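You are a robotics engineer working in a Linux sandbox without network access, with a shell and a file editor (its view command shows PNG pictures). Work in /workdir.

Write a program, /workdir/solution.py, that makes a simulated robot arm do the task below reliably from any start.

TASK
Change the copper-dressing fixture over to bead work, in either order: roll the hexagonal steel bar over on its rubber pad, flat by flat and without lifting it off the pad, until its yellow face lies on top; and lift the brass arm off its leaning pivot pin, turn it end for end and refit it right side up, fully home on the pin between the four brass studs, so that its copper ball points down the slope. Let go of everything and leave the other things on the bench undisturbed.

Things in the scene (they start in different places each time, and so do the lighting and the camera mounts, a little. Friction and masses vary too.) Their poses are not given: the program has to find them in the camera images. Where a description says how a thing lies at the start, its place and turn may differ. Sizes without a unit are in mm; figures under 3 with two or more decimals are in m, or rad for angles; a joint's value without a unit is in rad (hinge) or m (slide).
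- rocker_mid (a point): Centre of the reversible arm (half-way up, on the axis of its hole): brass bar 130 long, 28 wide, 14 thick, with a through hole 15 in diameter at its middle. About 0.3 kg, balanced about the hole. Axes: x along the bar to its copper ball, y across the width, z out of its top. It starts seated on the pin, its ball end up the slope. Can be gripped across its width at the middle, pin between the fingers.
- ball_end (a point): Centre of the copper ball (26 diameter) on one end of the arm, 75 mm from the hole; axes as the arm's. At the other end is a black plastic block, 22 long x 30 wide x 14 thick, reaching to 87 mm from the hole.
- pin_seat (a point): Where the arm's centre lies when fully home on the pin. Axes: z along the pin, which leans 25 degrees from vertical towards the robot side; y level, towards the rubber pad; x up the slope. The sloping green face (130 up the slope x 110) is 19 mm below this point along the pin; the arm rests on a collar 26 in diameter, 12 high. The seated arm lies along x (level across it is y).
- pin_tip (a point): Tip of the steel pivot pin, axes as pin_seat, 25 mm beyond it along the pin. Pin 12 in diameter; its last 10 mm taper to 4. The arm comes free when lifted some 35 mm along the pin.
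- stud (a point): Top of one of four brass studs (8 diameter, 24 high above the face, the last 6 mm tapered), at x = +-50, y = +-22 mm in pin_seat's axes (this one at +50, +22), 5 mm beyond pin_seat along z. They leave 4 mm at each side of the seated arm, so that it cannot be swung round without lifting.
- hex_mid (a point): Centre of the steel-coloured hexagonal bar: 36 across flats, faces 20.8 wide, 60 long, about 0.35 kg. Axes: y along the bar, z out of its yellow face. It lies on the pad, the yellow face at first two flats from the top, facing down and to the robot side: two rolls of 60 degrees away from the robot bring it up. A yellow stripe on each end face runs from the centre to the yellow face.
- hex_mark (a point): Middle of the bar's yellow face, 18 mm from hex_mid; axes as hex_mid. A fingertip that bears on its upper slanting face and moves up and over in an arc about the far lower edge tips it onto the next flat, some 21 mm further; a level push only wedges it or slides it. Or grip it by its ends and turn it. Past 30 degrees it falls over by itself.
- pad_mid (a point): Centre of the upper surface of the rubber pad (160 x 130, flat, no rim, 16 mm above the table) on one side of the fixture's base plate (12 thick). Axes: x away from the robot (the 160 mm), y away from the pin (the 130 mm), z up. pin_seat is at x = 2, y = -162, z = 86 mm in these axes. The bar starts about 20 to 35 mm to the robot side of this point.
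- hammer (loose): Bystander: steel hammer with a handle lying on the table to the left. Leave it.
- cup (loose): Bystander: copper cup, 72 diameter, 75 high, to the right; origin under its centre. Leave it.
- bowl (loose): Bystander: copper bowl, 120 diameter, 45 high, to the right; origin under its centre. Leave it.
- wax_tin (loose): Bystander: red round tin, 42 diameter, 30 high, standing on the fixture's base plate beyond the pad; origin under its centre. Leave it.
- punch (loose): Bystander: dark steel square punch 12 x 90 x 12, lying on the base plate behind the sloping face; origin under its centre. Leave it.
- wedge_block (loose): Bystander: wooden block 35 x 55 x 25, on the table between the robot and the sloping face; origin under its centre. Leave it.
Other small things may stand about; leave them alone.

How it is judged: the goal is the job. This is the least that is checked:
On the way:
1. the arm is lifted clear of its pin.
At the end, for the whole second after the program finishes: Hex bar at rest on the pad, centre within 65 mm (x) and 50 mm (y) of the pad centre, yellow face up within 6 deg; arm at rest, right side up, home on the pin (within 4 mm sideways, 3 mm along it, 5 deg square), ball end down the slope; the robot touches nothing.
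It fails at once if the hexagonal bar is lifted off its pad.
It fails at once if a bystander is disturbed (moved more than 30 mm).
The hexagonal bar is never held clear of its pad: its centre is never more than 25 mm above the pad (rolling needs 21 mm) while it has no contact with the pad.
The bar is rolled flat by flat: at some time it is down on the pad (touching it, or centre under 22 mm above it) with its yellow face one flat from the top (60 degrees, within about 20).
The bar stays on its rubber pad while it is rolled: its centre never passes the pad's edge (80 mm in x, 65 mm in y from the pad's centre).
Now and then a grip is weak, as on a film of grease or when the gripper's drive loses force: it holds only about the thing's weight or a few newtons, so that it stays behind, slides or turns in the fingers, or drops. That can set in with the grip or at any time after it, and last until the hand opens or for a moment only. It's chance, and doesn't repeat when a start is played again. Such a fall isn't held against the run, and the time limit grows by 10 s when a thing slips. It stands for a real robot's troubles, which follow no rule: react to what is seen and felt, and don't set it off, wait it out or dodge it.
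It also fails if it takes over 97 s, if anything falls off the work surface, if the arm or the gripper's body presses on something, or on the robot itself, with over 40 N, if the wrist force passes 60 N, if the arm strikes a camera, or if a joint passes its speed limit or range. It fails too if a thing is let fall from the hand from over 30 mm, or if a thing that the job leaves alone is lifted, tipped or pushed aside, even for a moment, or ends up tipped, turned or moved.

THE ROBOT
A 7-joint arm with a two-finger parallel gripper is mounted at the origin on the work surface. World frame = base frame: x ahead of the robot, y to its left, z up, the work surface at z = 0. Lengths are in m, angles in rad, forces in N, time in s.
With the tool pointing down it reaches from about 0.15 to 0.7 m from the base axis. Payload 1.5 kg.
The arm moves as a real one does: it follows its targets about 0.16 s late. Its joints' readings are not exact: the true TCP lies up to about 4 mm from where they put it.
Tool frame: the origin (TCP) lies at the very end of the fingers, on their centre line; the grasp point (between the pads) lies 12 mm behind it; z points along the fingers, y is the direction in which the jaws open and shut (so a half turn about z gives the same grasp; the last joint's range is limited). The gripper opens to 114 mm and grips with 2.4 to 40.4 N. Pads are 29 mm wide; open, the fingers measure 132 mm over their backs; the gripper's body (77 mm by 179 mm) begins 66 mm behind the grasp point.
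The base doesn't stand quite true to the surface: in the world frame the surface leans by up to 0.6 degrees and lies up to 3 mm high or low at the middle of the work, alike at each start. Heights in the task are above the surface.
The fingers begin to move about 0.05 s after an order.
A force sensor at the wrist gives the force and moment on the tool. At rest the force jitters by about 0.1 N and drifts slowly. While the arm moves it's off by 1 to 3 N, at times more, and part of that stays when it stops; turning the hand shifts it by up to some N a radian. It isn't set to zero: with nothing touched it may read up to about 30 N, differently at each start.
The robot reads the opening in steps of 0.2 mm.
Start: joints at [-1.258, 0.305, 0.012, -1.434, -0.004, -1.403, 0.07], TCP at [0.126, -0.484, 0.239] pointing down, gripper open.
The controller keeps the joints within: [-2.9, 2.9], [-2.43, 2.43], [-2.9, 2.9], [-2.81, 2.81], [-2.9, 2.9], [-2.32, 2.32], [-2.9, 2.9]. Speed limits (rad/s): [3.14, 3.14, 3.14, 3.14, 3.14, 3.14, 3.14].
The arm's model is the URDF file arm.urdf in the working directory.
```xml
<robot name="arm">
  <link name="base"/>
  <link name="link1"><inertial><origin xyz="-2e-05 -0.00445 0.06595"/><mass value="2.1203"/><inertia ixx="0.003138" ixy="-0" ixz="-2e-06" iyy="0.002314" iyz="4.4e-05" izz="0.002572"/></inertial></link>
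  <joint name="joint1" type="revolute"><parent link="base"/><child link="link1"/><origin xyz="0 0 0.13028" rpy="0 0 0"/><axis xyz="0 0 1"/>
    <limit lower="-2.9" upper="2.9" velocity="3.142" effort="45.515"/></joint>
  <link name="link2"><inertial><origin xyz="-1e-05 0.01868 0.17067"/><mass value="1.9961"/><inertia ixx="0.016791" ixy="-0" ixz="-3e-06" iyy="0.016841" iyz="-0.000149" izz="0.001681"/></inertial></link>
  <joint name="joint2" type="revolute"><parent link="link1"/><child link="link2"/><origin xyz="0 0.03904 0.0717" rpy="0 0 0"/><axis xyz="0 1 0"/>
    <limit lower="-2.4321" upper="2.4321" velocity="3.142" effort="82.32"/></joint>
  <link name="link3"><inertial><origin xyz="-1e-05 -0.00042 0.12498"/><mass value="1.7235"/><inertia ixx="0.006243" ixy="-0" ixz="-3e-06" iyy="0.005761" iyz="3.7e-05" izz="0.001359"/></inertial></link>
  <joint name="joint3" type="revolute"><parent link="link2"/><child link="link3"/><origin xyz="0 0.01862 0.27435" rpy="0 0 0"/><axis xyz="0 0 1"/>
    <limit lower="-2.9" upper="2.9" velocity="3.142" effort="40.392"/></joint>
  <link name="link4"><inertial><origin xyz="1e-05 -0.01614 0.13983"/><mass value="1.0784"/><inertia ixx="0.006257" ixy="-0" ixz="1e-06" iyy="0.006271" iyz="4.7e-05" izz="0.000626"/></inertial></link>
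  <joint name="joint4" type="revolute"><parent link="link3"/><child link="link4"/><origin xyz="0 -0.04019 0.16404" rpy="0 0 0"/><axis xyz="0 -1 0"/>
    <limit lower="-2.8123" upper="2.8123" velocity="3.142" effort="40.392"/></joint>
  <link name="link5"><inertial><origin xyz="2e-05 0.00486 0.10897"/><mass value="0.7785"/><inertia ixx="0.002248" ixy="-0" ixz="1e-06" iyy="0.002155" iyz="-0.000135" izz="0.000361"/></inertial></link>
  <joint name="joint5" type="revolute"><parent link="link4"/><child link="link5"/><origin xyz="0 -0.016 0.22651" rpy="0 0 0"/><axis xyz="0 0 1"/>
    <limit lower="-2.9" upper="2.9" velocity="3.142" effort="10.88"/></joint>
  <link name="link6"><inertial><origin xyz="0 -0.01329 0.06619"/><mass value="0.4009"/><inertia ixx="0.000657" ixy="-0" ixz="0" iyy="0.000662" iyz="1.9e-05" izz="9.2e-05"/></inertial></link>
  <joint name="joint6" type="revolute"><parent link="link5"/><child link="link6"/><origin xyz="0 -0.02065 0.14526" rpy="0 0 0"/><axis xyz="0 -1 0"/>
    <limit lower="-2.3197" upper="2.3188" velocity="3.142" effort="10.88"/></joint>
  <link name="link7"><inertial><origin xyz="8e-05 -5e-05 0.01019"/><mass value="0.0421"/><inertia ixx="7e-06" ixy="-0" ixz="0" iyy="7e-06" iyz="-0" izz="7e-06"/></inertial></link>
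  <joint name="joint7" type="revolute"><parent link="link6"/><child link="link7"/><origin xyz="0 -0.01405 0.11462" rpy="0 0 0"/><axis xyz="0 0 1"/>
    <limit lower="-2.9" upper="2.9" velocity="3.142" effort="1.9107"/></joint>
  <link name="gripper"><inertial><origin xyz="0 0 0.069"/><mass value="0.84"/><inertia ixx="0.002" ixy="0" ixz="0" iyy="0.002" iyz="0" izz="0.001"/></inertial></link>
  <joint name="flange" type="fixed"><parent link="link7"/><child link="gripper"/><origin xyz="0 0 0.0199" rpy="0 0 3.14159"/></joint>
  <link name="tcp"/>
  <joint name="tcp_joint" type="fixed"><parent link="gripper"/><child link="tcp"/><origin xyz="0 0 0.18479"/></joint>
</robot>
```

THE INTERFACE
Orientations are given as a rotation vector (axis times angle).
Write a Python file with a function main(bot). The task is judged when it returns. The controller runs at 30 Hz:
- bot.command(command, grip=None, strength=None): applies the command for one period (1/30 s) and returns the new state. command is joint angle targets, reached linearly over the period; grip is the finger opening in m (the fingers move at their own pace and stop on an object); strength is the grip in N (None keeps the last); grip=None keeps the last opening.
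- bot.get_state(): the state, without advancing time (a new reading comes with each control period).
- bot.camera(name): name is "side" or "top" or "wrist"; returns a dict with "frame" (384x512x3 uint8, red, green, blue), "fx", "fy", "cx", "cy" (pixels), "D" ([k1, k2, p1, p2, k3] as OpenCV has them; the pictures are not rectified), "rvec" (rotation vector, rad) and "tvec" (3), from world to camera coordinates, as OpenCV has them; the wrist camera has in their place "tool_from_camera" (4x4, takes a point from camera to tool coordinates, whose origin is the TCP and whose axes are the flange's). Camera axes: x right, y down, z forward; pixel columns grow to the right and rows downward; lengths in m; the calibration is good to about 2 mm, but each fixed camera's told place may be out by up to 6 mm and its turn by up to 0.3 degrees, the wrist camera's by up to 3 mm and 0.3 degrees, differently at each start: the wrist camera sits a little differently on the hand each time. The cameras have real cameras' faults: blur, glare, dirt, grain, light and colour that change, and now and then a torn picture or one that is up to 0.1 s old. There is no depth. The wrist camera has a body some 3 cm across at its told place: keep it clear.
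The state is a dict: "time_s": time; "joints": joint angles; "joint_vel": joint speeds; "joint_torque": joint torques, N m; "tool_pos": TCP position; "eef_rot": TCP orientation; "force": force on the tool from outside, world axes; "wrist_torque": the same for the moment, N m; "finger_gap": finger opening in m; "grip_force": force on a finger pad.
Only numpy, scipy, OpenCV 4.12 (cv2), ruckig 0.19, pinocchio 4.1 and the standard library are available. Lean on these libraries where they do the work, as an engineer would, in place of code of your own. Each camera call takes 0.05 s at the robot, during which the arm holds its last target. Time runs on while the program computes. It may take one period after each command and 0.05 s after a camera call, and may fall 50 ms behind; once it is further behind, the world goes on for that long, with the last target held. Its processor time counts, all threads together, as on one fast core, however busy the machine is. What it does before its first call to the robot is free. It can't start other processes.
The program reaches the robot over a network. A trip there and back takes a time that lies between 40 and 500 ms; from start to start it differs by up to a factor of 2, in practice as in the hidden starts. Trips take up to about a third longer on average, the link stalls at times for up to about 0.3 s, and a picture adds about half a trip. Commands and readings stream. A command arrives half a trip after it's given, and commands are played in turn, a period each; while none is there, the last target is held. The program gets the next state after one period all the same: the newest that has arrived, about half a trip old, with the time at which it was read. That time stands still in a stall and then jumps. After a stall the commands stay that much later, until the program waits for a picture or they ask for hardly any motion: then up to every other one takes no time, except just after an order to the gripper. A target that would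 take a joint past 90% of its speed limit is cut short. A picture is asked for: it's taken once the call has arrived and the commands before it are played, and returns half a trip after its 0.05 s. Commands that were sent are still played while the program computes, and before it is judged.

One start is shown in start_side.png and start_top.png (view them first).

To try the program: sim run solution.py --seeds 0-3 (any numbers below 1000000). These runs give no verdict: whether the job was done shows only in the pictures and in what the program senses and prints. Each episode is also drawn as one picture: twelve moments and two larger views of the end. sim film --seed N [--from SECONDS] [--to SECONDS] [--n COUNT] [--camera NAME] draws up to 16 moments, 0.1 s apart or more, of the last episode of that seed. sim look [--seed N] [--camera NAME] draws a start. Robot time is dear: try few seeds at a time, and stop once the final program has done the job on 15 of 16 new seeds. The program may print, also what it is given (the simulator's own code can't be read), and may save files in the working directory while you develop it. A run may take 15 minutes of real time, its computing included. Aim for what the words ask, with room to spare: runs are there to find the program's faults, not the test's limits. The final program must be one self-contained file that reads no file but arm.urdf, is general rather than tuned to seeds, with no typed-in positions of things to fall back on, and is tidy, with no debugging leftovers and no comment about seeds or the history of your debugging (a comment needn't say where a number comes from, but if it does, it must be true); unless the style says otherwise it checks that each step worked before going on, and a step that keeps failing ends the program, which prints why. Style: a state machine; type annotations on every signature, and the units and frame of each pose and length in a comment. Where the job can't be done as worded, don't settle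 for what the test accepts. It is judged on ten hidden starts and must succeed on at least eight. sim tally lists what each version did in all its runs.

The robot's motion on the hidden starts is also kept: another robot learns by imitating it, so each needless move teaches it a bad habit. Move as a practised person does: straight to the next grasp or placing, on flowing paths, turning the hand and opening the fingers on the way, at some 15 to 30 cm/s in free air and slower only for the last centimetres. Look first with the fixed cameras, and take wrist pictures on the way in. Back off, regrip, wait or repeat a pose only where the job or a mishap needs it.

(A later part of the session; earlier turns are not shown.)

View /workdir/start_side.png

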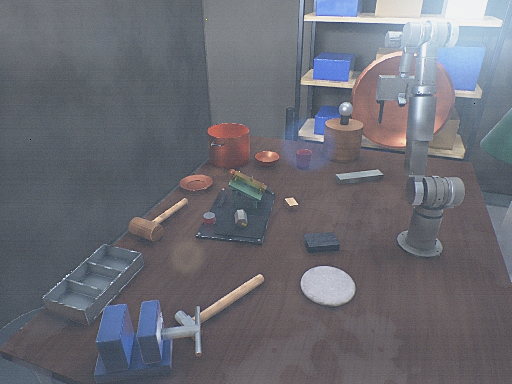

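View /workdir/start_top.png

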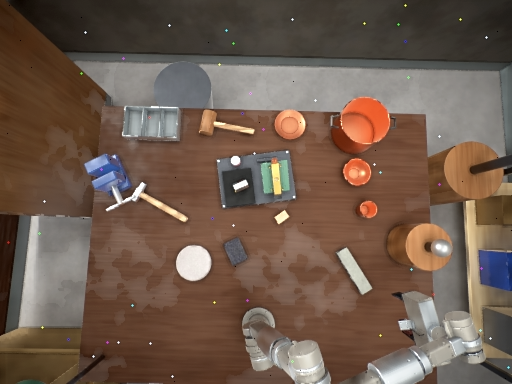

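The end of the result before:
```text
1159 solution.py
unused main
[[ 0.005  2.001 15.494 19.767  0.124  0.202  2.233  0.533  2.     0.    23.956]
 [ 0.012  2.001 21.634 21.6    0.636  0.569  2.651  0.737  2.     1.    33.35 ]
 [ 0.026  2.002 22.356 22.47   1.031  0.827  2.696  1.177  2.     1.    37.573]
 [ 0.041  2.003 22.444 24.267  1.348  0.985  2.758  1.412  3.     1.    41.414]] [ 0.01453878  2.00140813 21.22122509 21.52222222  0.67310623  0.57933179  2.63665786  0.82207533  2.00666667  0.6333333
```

```bash
cd /workdir && cat > dev/batch.sh <<'E'
timeout 3000 sim run solution.py --seeds $1 > /tmp/b_$1.txt
python - <<P
import re,cv2,numpy as np
t=open('/tmp/b_$1.txt').read()
t2=re.sub(r'\n\s+([\d.]+) s  (\w+)',r' \2@\1',t); print(re.sub(r'peaks \(.*?\): ','',t2))
ims=[]
for s,f in re.findall(r'seed (\d+) drawn, picture: (\S+)',t):
    a=cv2.imread(f)[675:]; top=cv2.resize(a[125:325,770:1036],(598,450),interpolation=cv2.INTER_CUBIC)
    r=cv2.resize(np.hstack([a[:,:600],top]),None,fx=.75,fy=.75,interpolation=cv2.INTER_AREA); cv2.putText(r,s,(5,40),0,.9,(0,255,0),2); ims.append(r)
ims+=[0*ims[0]]*(len(ims)%2)
cv2.imwrite('pics/end.png',np.vstack([np.hstack(ims[i:i+2]) for i in range(0,len(ims),2)]))
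P
E
bash dev/batch.sh 100-103
```

View /workdir/pics/end.png

```text
seed 100: ran (35.75 s, 0.3 s of it while the program computed)
  {'wrist_N': 19.7, 'joint_speed': 0.64}
  printed: SURVEY@0.0 APPROACH_BAR@0.6 INSPECT_BAR@4.6 ROLL_BAR@5.2 INSPECT_BAR@12.7 ROLL_BAR@13.4 INSPECT_BAR@17.2 APPROACH_ARM@17.7 INSPECT_ARM@19.9 GRIP_ARM@20.5 TURN_ARM@22.1 LET_GO@23.0 INSPECT_ARM@23.9 APPROACH_ARM@24.4 INSPECT_ARM@25.5 GRIP_ARM@26.1 TURN_ARM@27.7 SIGHT_ARM@30.1 SEAT_ARM@30.7 LET_GO@32.7 INSPECT_ARM@33.9
    Done: the yellow face is up and the arm is home with its ball down the slope.
seed 101: ran (31.7 s, 0.15 s of it while the program computed)
  {'wrist_N': 12.29, 'joint_speed': 0.64}
  printed: SURVEY@0.0 APPROACH_BAR@0.7 INSPECT_BAR@3.7 ROLL_BAR@4.5 INSPECT_BAR@12.6 ROLL_BAR@13.4 INSPECT_BAR@18.3 APPROACH_ARM@18.7 INSPECT_ARM@20.8 GRIP_ARM@21.6 TURN_ARM@23.3 SIGHT_ARM@25.7 SEAT_ARM@26.4 LET_GO@28.4 INSPECT_ARM@29.5
    Done: the yellow face is up and the arm is home with its ball down the slope.
seed 102: ran (29.99 s, 0.56 s of it while the program computed)
  {'wrist_N': 20.93, 'joint_speed': 0.64}
  printed: SURVEY@0.0 APPROACH_BAR@0.6 INSPECT_BAR@4.1 ROLL_BAR@4.7 INSPECT_BAR@12.3 ROLL_BAR@13.1 INSPECT_BAR@17.2 APPROACH_ARM@17.6 INSPECT_ARM@19.6 GRIP_ARM@20.3 TURN_ARM@21.8 SIGHT_ARM@24.2 SEAT_ARM@24.8 LET_GO@27.1 INSPECT_ARM@28.2
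    Done: the yellow face is up and the arm is home with its ball down the slope.
seed 103: ran (29.14 s, 0.1 s of it while the program computed)
  {'wrist_N': 23.51, 'joint_speed': 0.64}
  printed: SURVEY@0.0 APPROACH_BAR@0.6 INSPECT_BAR@4.4 ROLL_BAR@5.0 INSPECT_BAR@11.6 ROLL_BAR@12.2 INSPECT_BAR@16.1 APPROACH_ARM@16.6 INSPECT_ARM@18.7 GRIP_ARM@19.7 TURN_ARM@21.3 SIGHT_ARM@23.6 SEAT_ARM@24.2 LET_GO@26.2 INSPECT_ARM@27.3
    Done: the yellow face is up and the arm is home with its ball down the slope.
seed 100 drawn, picture: /workdir/pics/film_38_100.png
seed 101 drawn, picture: /workdir/pics/film_38_101.png
seed 102 drawn, picture: /workdir/pics/film_38_102.png
seed 103 drawn, picture: /workdir/pics/film_38_103.png
4 run
```

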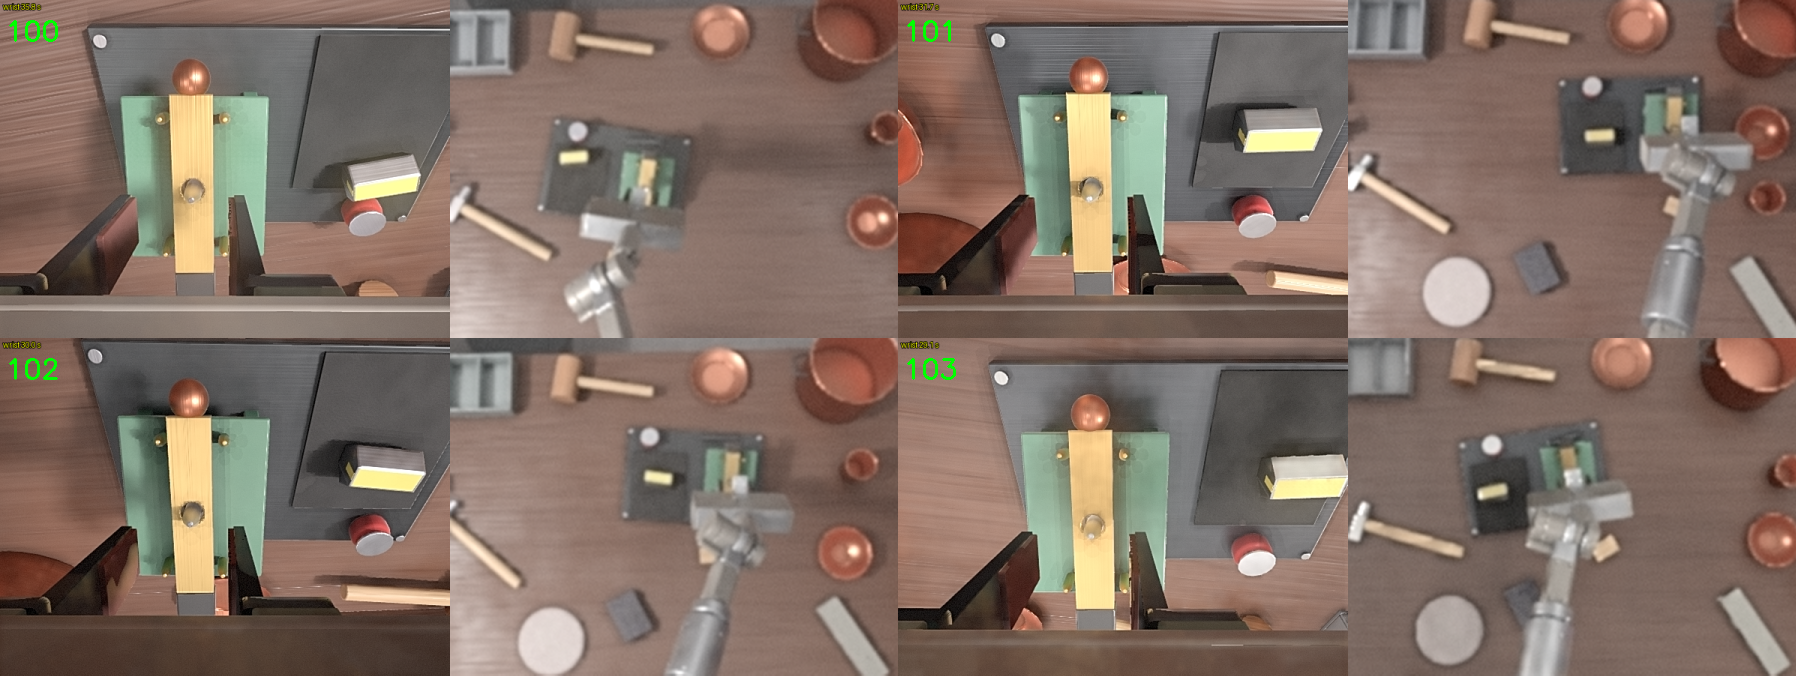

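```bash
cd /workdir && bash dev/batch.sh 104-109
```

View /workdir/pics/end.png

```text
seed 104: ran (34.85 s, 0.29 s of it while the program computed)
  {'wrist_N': 18.74, 'joint_speed': 0.64}
  printed: SURVEY@0.0 APPROACH_BAR@0.6 INSPECT_BAR@4.3 ROLL_BAR@4.8 INSPECT_BAR@12.3 ROLL_BAR@13.0 INSPECT_BAR@16.6 APPROACH_ARM@17.0 INSPECT_ARM@19.2 GRIP_ARM@19.8 TURN_ARM@21.4 LET_GO@22.4 INSPECT_ARM@23.3 APPROACH_ARM@23.8 INSPECT_ARM@24.9 GRIP_ARM@25.5 TURN_ARM@27.1 SIGHT_ARM@29.5 SEAT_ARM@30.0 LET_GO@32.0 INSPECT_ARM@33.0
    Done: the yellow face is up and the arm is home with its ball down the slope.
seed 105: ran (30.72 s, 0.1 s of it while the program computed)
  {'wrist_N': 15.92, 'joint_speed': 0.64}
  printed: SURVEY@0.0 APPROACH_BAR@0.7 INSPECT_BAR@4.3 ROLL_BAR@5.0 INSPECT_BAR@12.7 ROLL_BAR@13.6 INSPECT_BAR@17.5 APPROACH_ARM@18.1 INSPECT_ARM@20.1 GRIP_ARM@20.9 TURN_ARM@22.5 SIGHT_ARM@24.9 SEAT_ARM@25.7 LET_GO@27.6 INSPECT_ARM@28.8
    Done: the yellow face is up and the arm is home with its ball down the slope.
seed 106: ran (31.37 s, 0.11 s of it while the program computed)
  {'wrist_N': 13.77, 'joint_speed': 0.64}
  printed: SURVEY@0.0 APPROACH_BAR@0.7 INSPECT_BAR@4.1 ROLL_BAR@5.0 INSPECT_BAR@12.5 ROLL_BAR@13.4 INSPECT_BAR@18.3 APPROACH_ARM@18.7 INSPECT_ARM@20.7 GRIP_ARM@21.7 TURN_ARM@23.3 SIGHT_ARM@25.7 SEAT_ARM@26.3 LET_GO@28.3 INSPECT_ARM@29.4
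    Done: the yellow face is up and the arm is home with its ball down the slope.
seed 107: ran (27.92 s, 0.15 s of it while the program computed)
  {'wrist_N': 15.35, 'joint_speed': 0.64}
  printed: SURVEY@0.0 APPROACH_BAR@0.6 INSPECT_BAR@3.7 ROLL_BAR@4.4 INSPECT_BAR@10.9 ROLL_BAR@11.5 INSPECT_BAR@15.2 APPROACH_ARM@15.8 INSPECT_ARM@17.8 GRIP_ARM@18.4 TURN_ARM@20.1 SIGHT_ARM@22.4 SEAT_ARM@23.0 LET_GO@25.0 INSPECT_ARM@26.1
    Done: the yellow face is up and the arm is home with its ball down the slope.
seed 108: ran (30.89 s, 0.09 s of it while the program computed)
  {'wrist_N': 16.88, 'joint_speed': 0.64}
  printed: SURVEY@0.0 APPROACH_BAR@0.7 INSPECT_BAR@4.6 ROLL_BAR@5.2 INSPECT_BAR@12.8 ROLL_BAR@13.6 INSPECT_BAR@17.3 APPROACH_ARM@17.9 INSPECT_ARM@20.2 GRIP_ARM@21.0 TURN_ARM@22.6 SIGHT_ARM@25.0 SEAT_ARM@25.7 LET_GO@27.6 INSPECT_ARM@28.9
    Done: the yellow face is up and the arm is home with its ball down the slope.
seed 109: ran (29.12 s, 0.08 s of it while the program computed)
  {'wrist_N': 21.42, 'joint_speed': 0.64}
  printed: SURVEY@0.0 APPROACH_BAR@0.6 INSPECT_BAR@4.3 ROLL_BAR@5.0 INSPECT_BAR@11.7 ROLL_BAR@12.5 INSPECT_BAR@16.4 APPROACH_ARM@17.0 INSPECT_ARM@18.9 GRIP_ARM@19.6 TURN_ARM@21.2 SIGHT_ARM@23.6 SEAT_ARM@24.2 LET_GO@26.1 INSPECT_ARM@27.3
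    Done: the yellow face is up and the arm is home with its ball down the slope.
seed 104 drawn, picture: /workdir/pics/film_44_104.png
seed 105 drawn, picture: /workdir/pics/film_44_105.png
seed 106 drawn, picture: /workdir/pics/film_44_106.png
seed 107 drawn, picture: /workdir/pics/film_44_107.png
seed 108 drawn, picture: /workdir/pics/film_44_108.png
seed 109 drawn, picture: /workdir/pics/film_44_109.png
6 run
```

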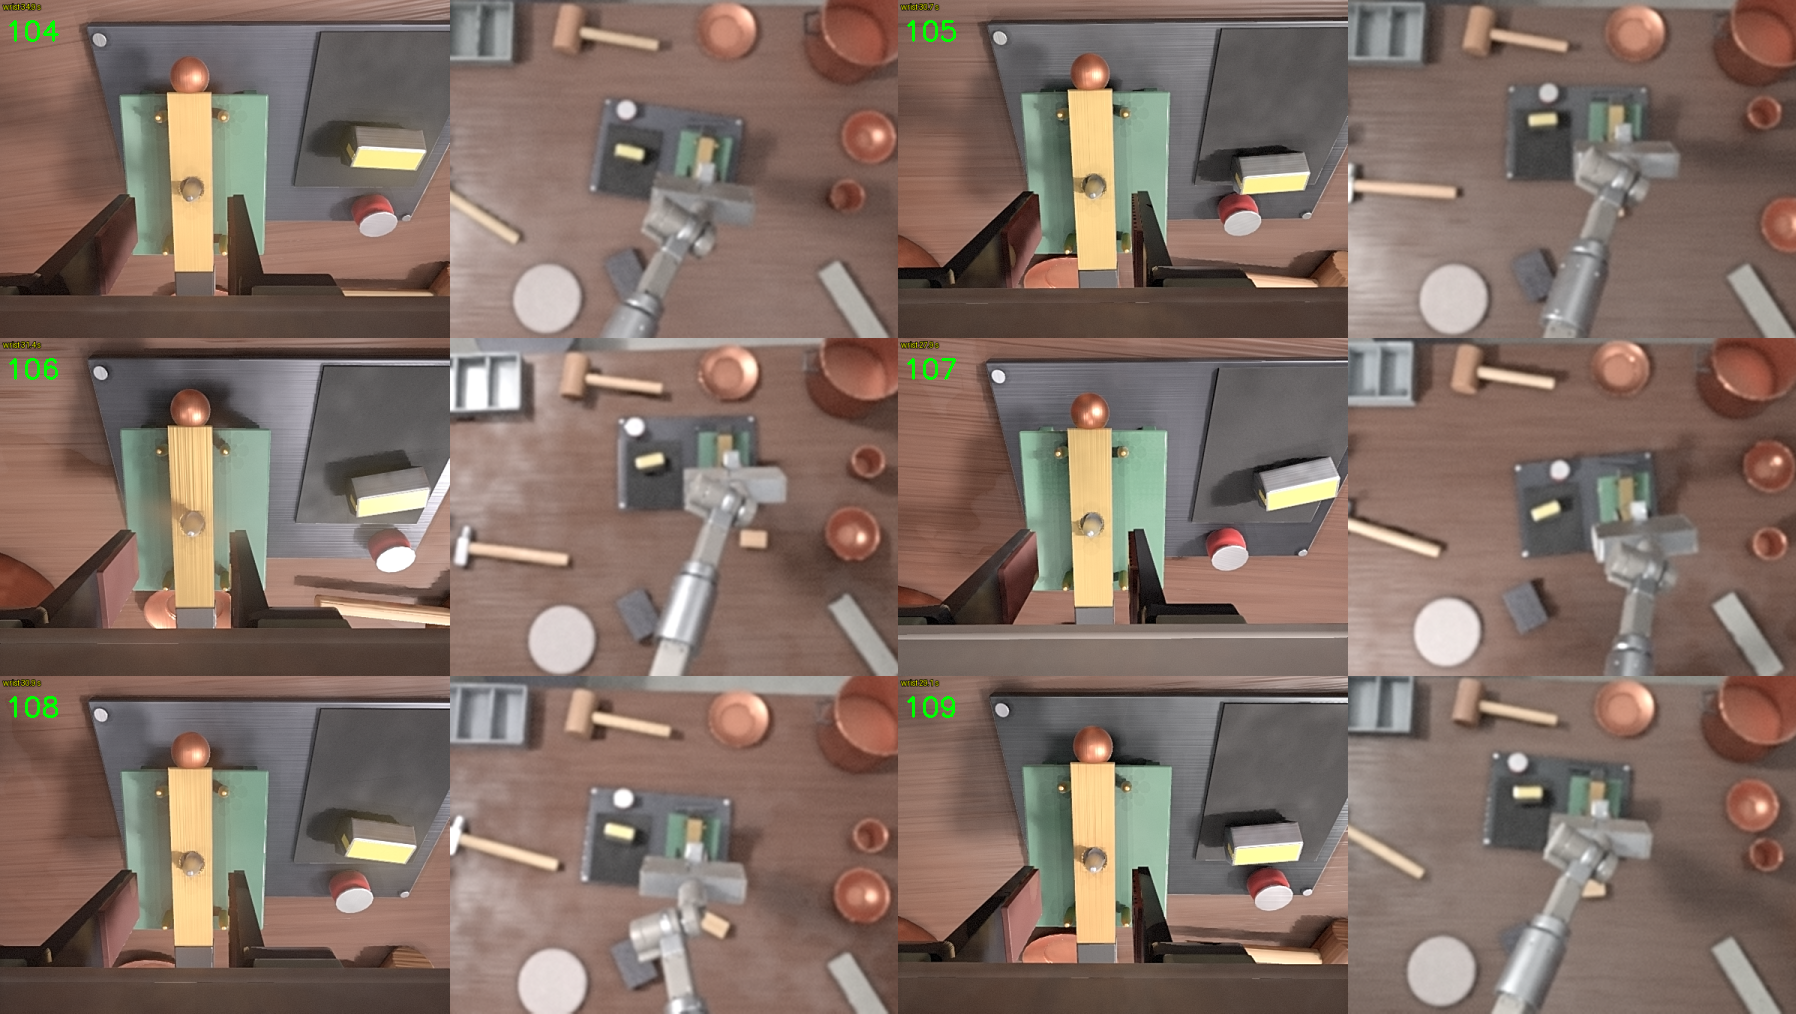

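```bash
cd /workdir && bash dev/batch.sh 110-115
```

View /workdir/pics/end.png

```text
seed 110: ran (27.3 s, 0.09 s of it while the program computed)
  {'wrist_N': 23.67, 'joint_speed': 0.64}
  printed: SURVEY@0.0 APPROACH_BAR@0.5 INSPECT_BAR@3.9 ROLL_BAR@4.4 INSPECT_BAR@10.8 ROLL_BAR@11.4 INSPECT_BAR@15.0 APPROACH_ARM@15.4 INSPECT_ARM@17.4 GRIP_ARM@18.1 TURN_ARM@19.6 SIGHT_ARM@22.0 SEAT_ARM@22.5 LET_GO@24.5 INSPECT_ARM@25.6
    Done: the yellow face is up and the arm is home with its ball down the slope.
seed 111: ran (31.06 s, 0.09 s of it while the program computed)
  {'wrist_N': 15.33, 'joint_speed': 0.64}
  printed: SURVEY@0.0 APPROACH_BAR@0.7 INSPECT_BAR@4.0 ROLL_BAR@4.8 INSPECT_BAR@12.9 ROLL_BAR@13.7 INSPECT_BAR@17.9 APPROACH_ARM@18.5 INSPECT_ARM@20.5 GRIP_ARM@21.2 TURN_ARM@22.9 SIGHT_ARM@25.2 SEAT_ARM@25.9 LET_GO@27.9 INSPECT_ARM@29.0
    Done: the yellow face is up and the arm is home with its ball down the slope.
seed 112: ran (28.93 s, 0.15 s of it while the program computed)
  {'wrist_N': 5.86, 'joint_speed': 0.64}
  printed: SURVEY@0.0 APPROACH_BAR@0.5 INSPECT_BAR@4.8 ROLL_BAR@5.3 INSPECT_BAR@12.2 ROLL_BAR@12.8 INSPECT_BAR@16.5 APPROACH_ARM@16.9 INSPECT_ARM@19.0 GRIP_ARM@19.7 TURN_ARM@21.3 SIGHT_ARM@23.7 SEAT_ARM@24.1 LET_GO@26.1 INSPECT_ARM@27.2
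    Done: the yellow face is up and the arm is home with its ball down the slope.
seed 113: ran (34.57 s, 0.28 s of it while the program computed)
  {'wrist_N': 19.29, 'joint_speed': 0.64}
  printed: SURVEY@0.0 APPROACH_BAR@0.7 INSPECT_BAR@3.5 ROLL_BAR@4.2 INSPECT_BAR@11.0 ROLL_BAR@11.7 INSPECT_BAR@15.6 APPROACH_ARM@16.1 INSPECT_ARM@18.0 GRIP_ARM@18.8 TURN_ARM@20.4 LET_GO@21.4 INSPECT_ARM@22.3 APPROACH_ARM@22.8 INSPECT_ARM@23.9 GRIP_ARM@24.6 TURN_ARM@26.2 SIGHT_ARM@28.6 SEAT_ARM@29.3 LET_GO@31.3 INSPECT_ARM@32.5
    Done: the yellow face is up and the arm is home with its ball down the slope.
seed 114: ran (30.92 s, 0.2 s of it while the program computed)
  {'wrist_N': 19.64, 'joint_speed': 0.64}
  printed: SURVEY@0.0 APPROACH_BAR@0.6 INSPECT_BAR@4.3 ROLL_BAR@5.0 INSPECT_BAR@13.1 ROLL_BAR@13.8 INSPECT_BAR@17.8 APPROACH_ARM@18.4 INSPECT_ARM@20.4 GRIP_ARM@21.1 TURN_ARM@22.7 SIGHT_ARM@25.1 SEAT_ARM@25.7 LET_GO@27.7 INSPECT_ARM@28.9
    Done: the yellow face is up and the arm is home with its ball down the slope.
seed 115: ran (34.33 s, 0.29 s of it while the program computed)
  {'wrist_N': 6.4, 'joint_speed': 0.64}
  printed: SURVEY@0.0 APPROACH_BAR@0.5 INSPECT_BAR@3.7 ROLL_BAR@4.3 INSPECT_BAR@12.8 ROLL_BAR@13.4 INSPECT_BAR@17.1 APPROACH_ARM@17.4 INSPECT_ARM@19.5 GRIP_ARM@20.1 TURN_ARM@21.6 LET_GO@22.5 INSPECT_ARM@23.4 APPROACH_ARM@23.7 INSPECT_ARM@24.7 GRIP_ARM@25.2 TURN_ARM@26.8 SIGHT_ARM@29.1 SEAT_ARM@29.6 LET_GO@31.6 INSPECT_ARM@32.6
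    Done: the yellow face is up and the arm is home with its ball down the slope.
seed 110 drawn, picture: /workdir/pics/film_50_110.png
seed 111 drawn, picture: /workdir/pics/film_50_111.png
seed 112 drawn, picture: /workdir/pics/film_50_112.png
seed 113 drawn, picture: /workdir/pics/film_50_113.png
seed 114 drawn, picture: /workdir/pics/film_50_114.png
seed 115 drawn, picture: /workdir/pics/film_50_115.png
6 run
```

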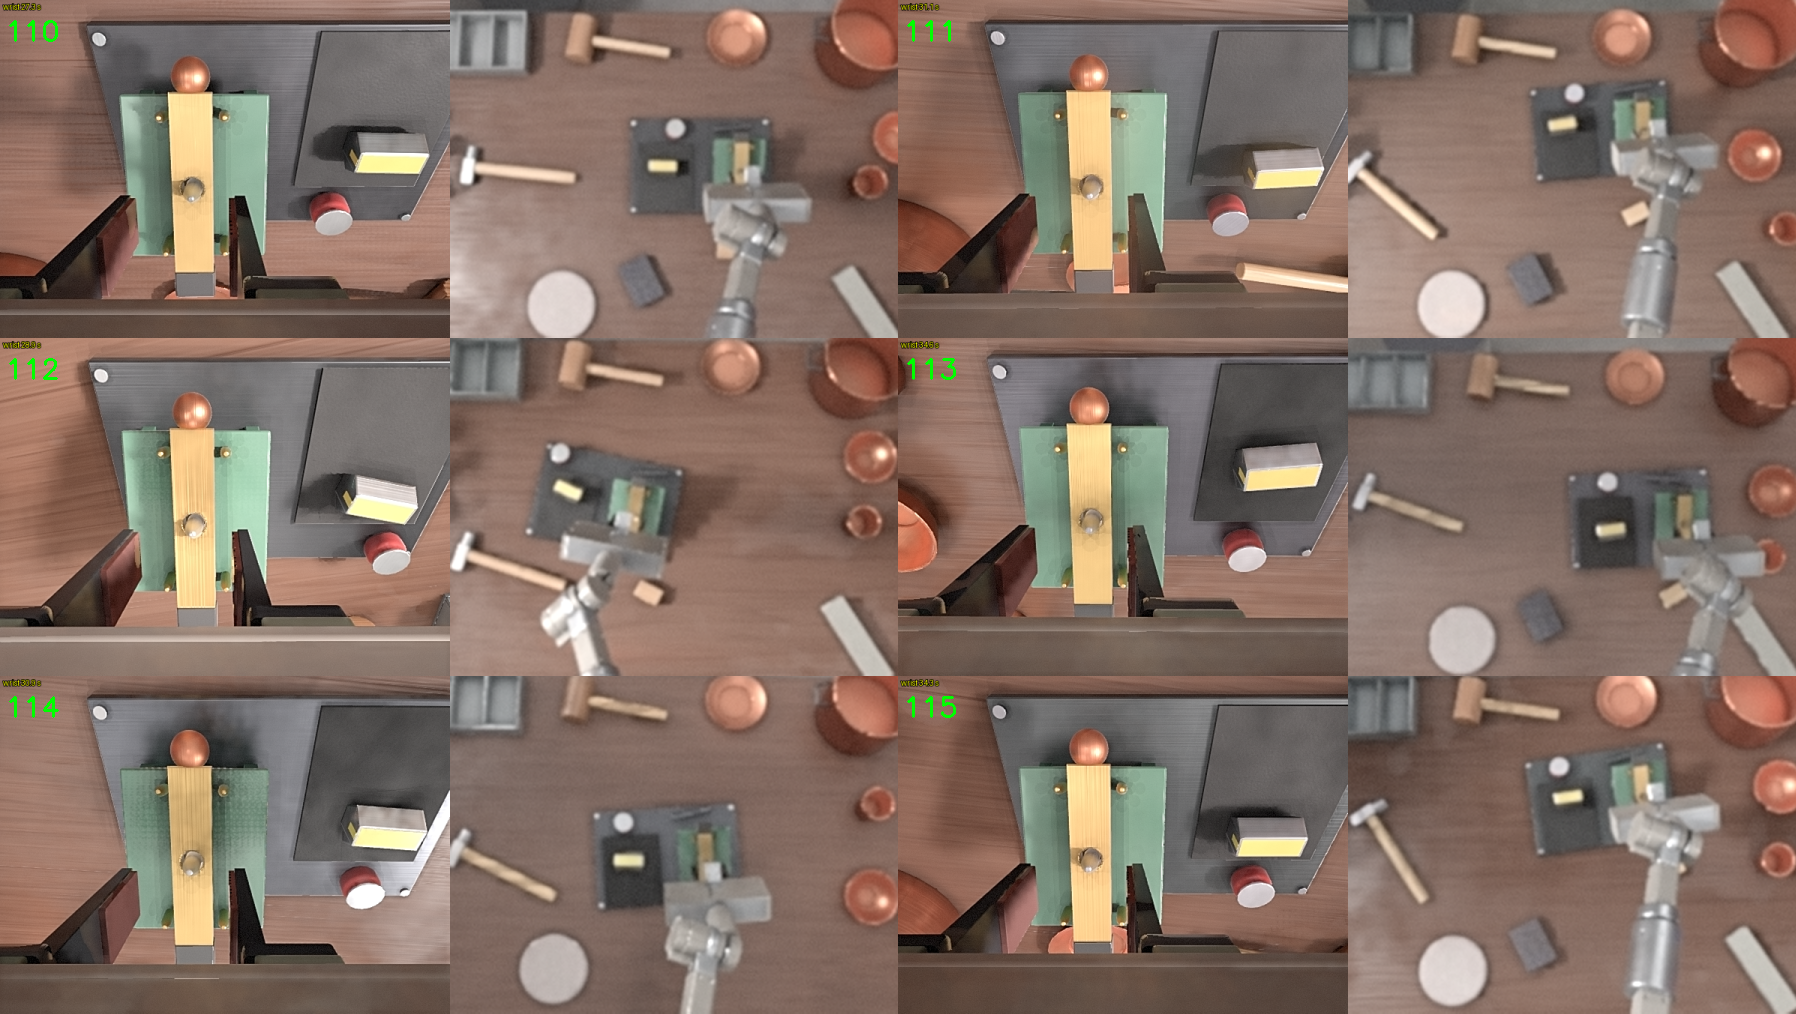

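```bash
cd /workdir && sim film --seed 112 --from 6.5 --to 17 --n 16 --camera wrist | tee /tmp/f1; sim film --seed 115 --from 21.3 --to 23.5 --n 12 --camera wrist | tee /tmp/f2; cp $(grep -o '/workdir/\S*png' /tmp/f1) pics/f1.png; cp $(grep -o '/workdir/\S*png' /tmp/f2) pics/f2.png; sim tally | cut -c1-200 | tail -30; grep -n -i -E "seed|debug|print\(" solution.py
```

View /workdir/pics/f1.png

View /workdir/pics/f2.png

```text
picture: /workdir/pics/part_1_112.png
picture: /workdir/pics/part_2_115.png
version 1, dev/grab0.py: 1 runs, on seeds 0; peak wrist force 0 N, highest fall 0 mm, largest shift of a thing to be left alone 0 mm
version 2, dev/grab1.py: 4 runs, on seeds 0-3; peak wrist force 1 N, highest fall 0 mm, largest shift of a thing to be left alone 0 mm
version 3, dev/logrun.py: 14 runs, on seeds 0-3,8-15; peak wrist force 26 N, highest fall 0 mm, largest shift of a thing to be left alone 0 mm
version 4, dev/drop.py: 4 runs, on seeds 4-7; peak wrist force 35 N, highest fall 13 mm, largest shift of a thing to be left alone 0 mm
version 5, dev/drop.py: 4 runs, on seeds 5,7-9; peak wrist force 13 N, highest fall 12 mm, largest shift of a thing to be left alone 48 mm
version 6, dev/drop.py: 5 runs, on seeds 7-9,16-17; peak wrist force 10 N, highest fall 4 mm, largest shift of a thing to be left alone 0 mm
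version 7, dev/loose.py: 2 runs, on seeds 18-19; peak wrist force 50 N, highest fall 26 mm, largest shift of a thing to be left alone 0 mm
version 8, solution.py as it stands: 16 runs, on seeds 100-115; peak wrist force 24 N, highest fall 0 mm, largest shift of a thing to be left alone 0 mm
895:            print(f"{self.robot.state['time_s']:5.1f} s  {step.name}")
1157:        print(f"Stopped: {failure}.")
1159:        print("Done: the yellow face is up and the arm is home with its ball down the slope.")
```

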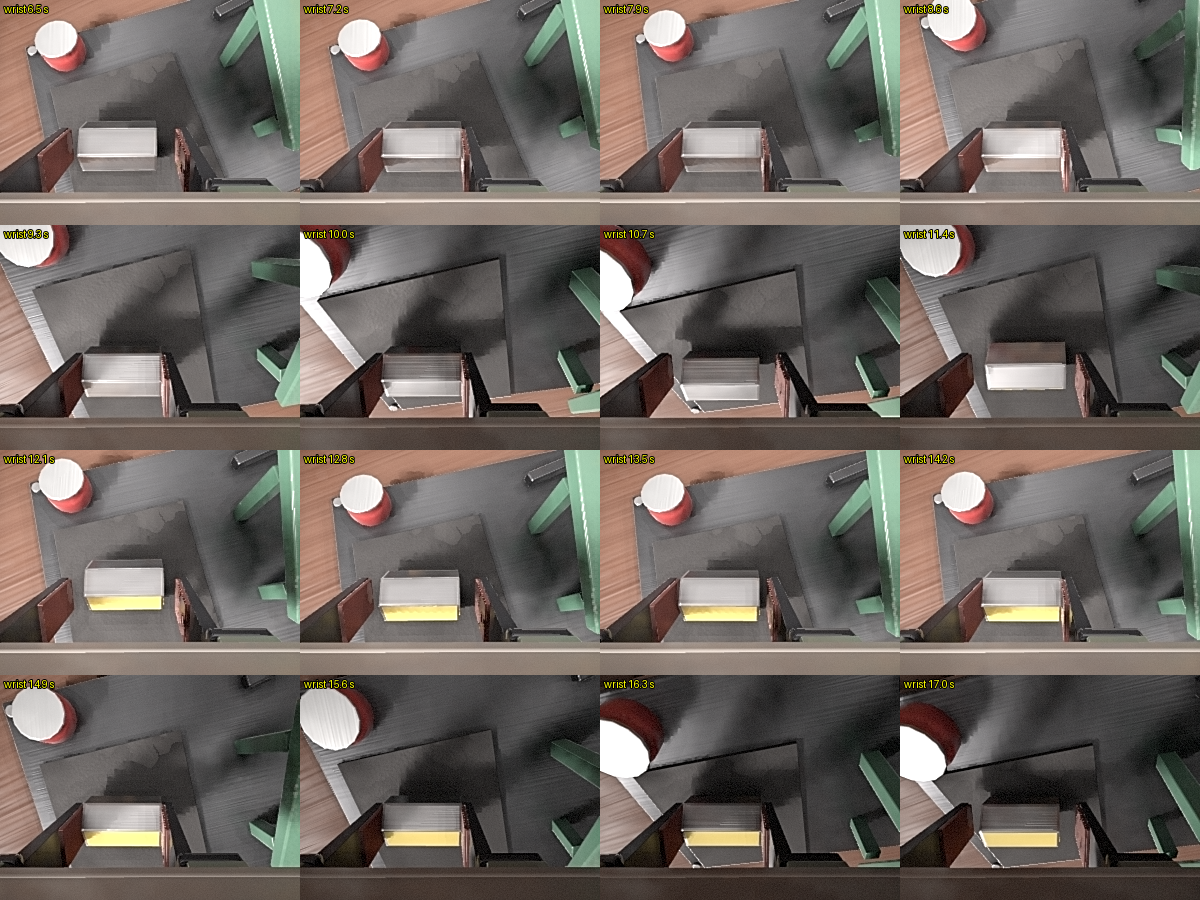

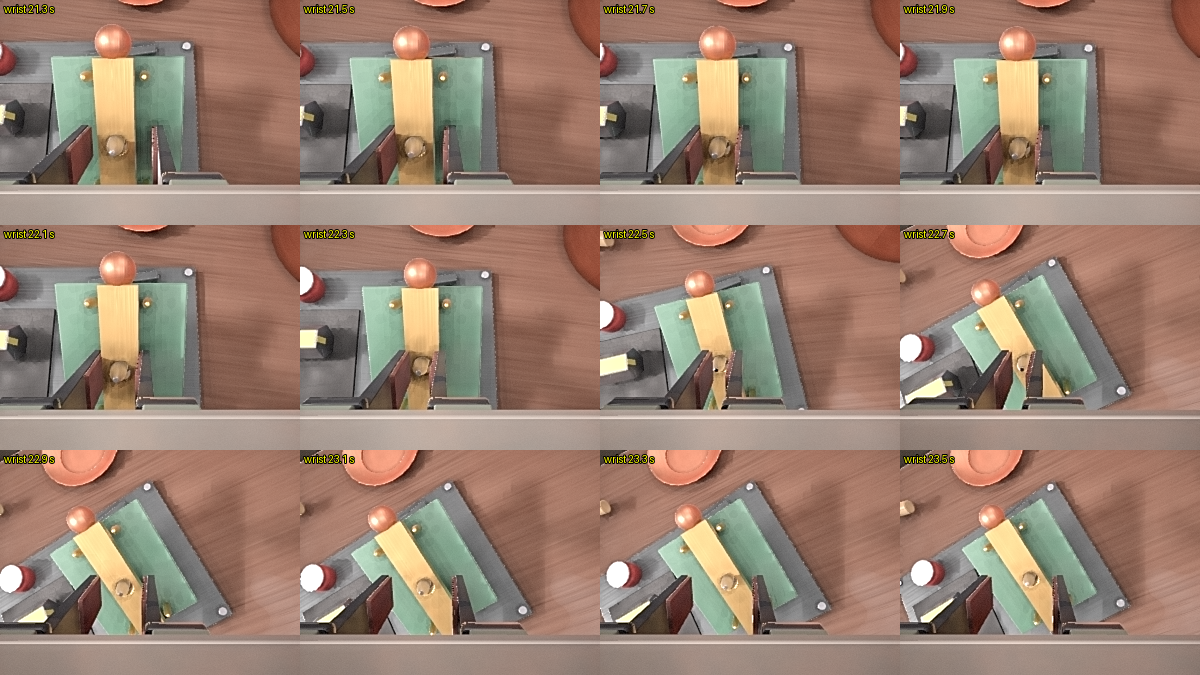

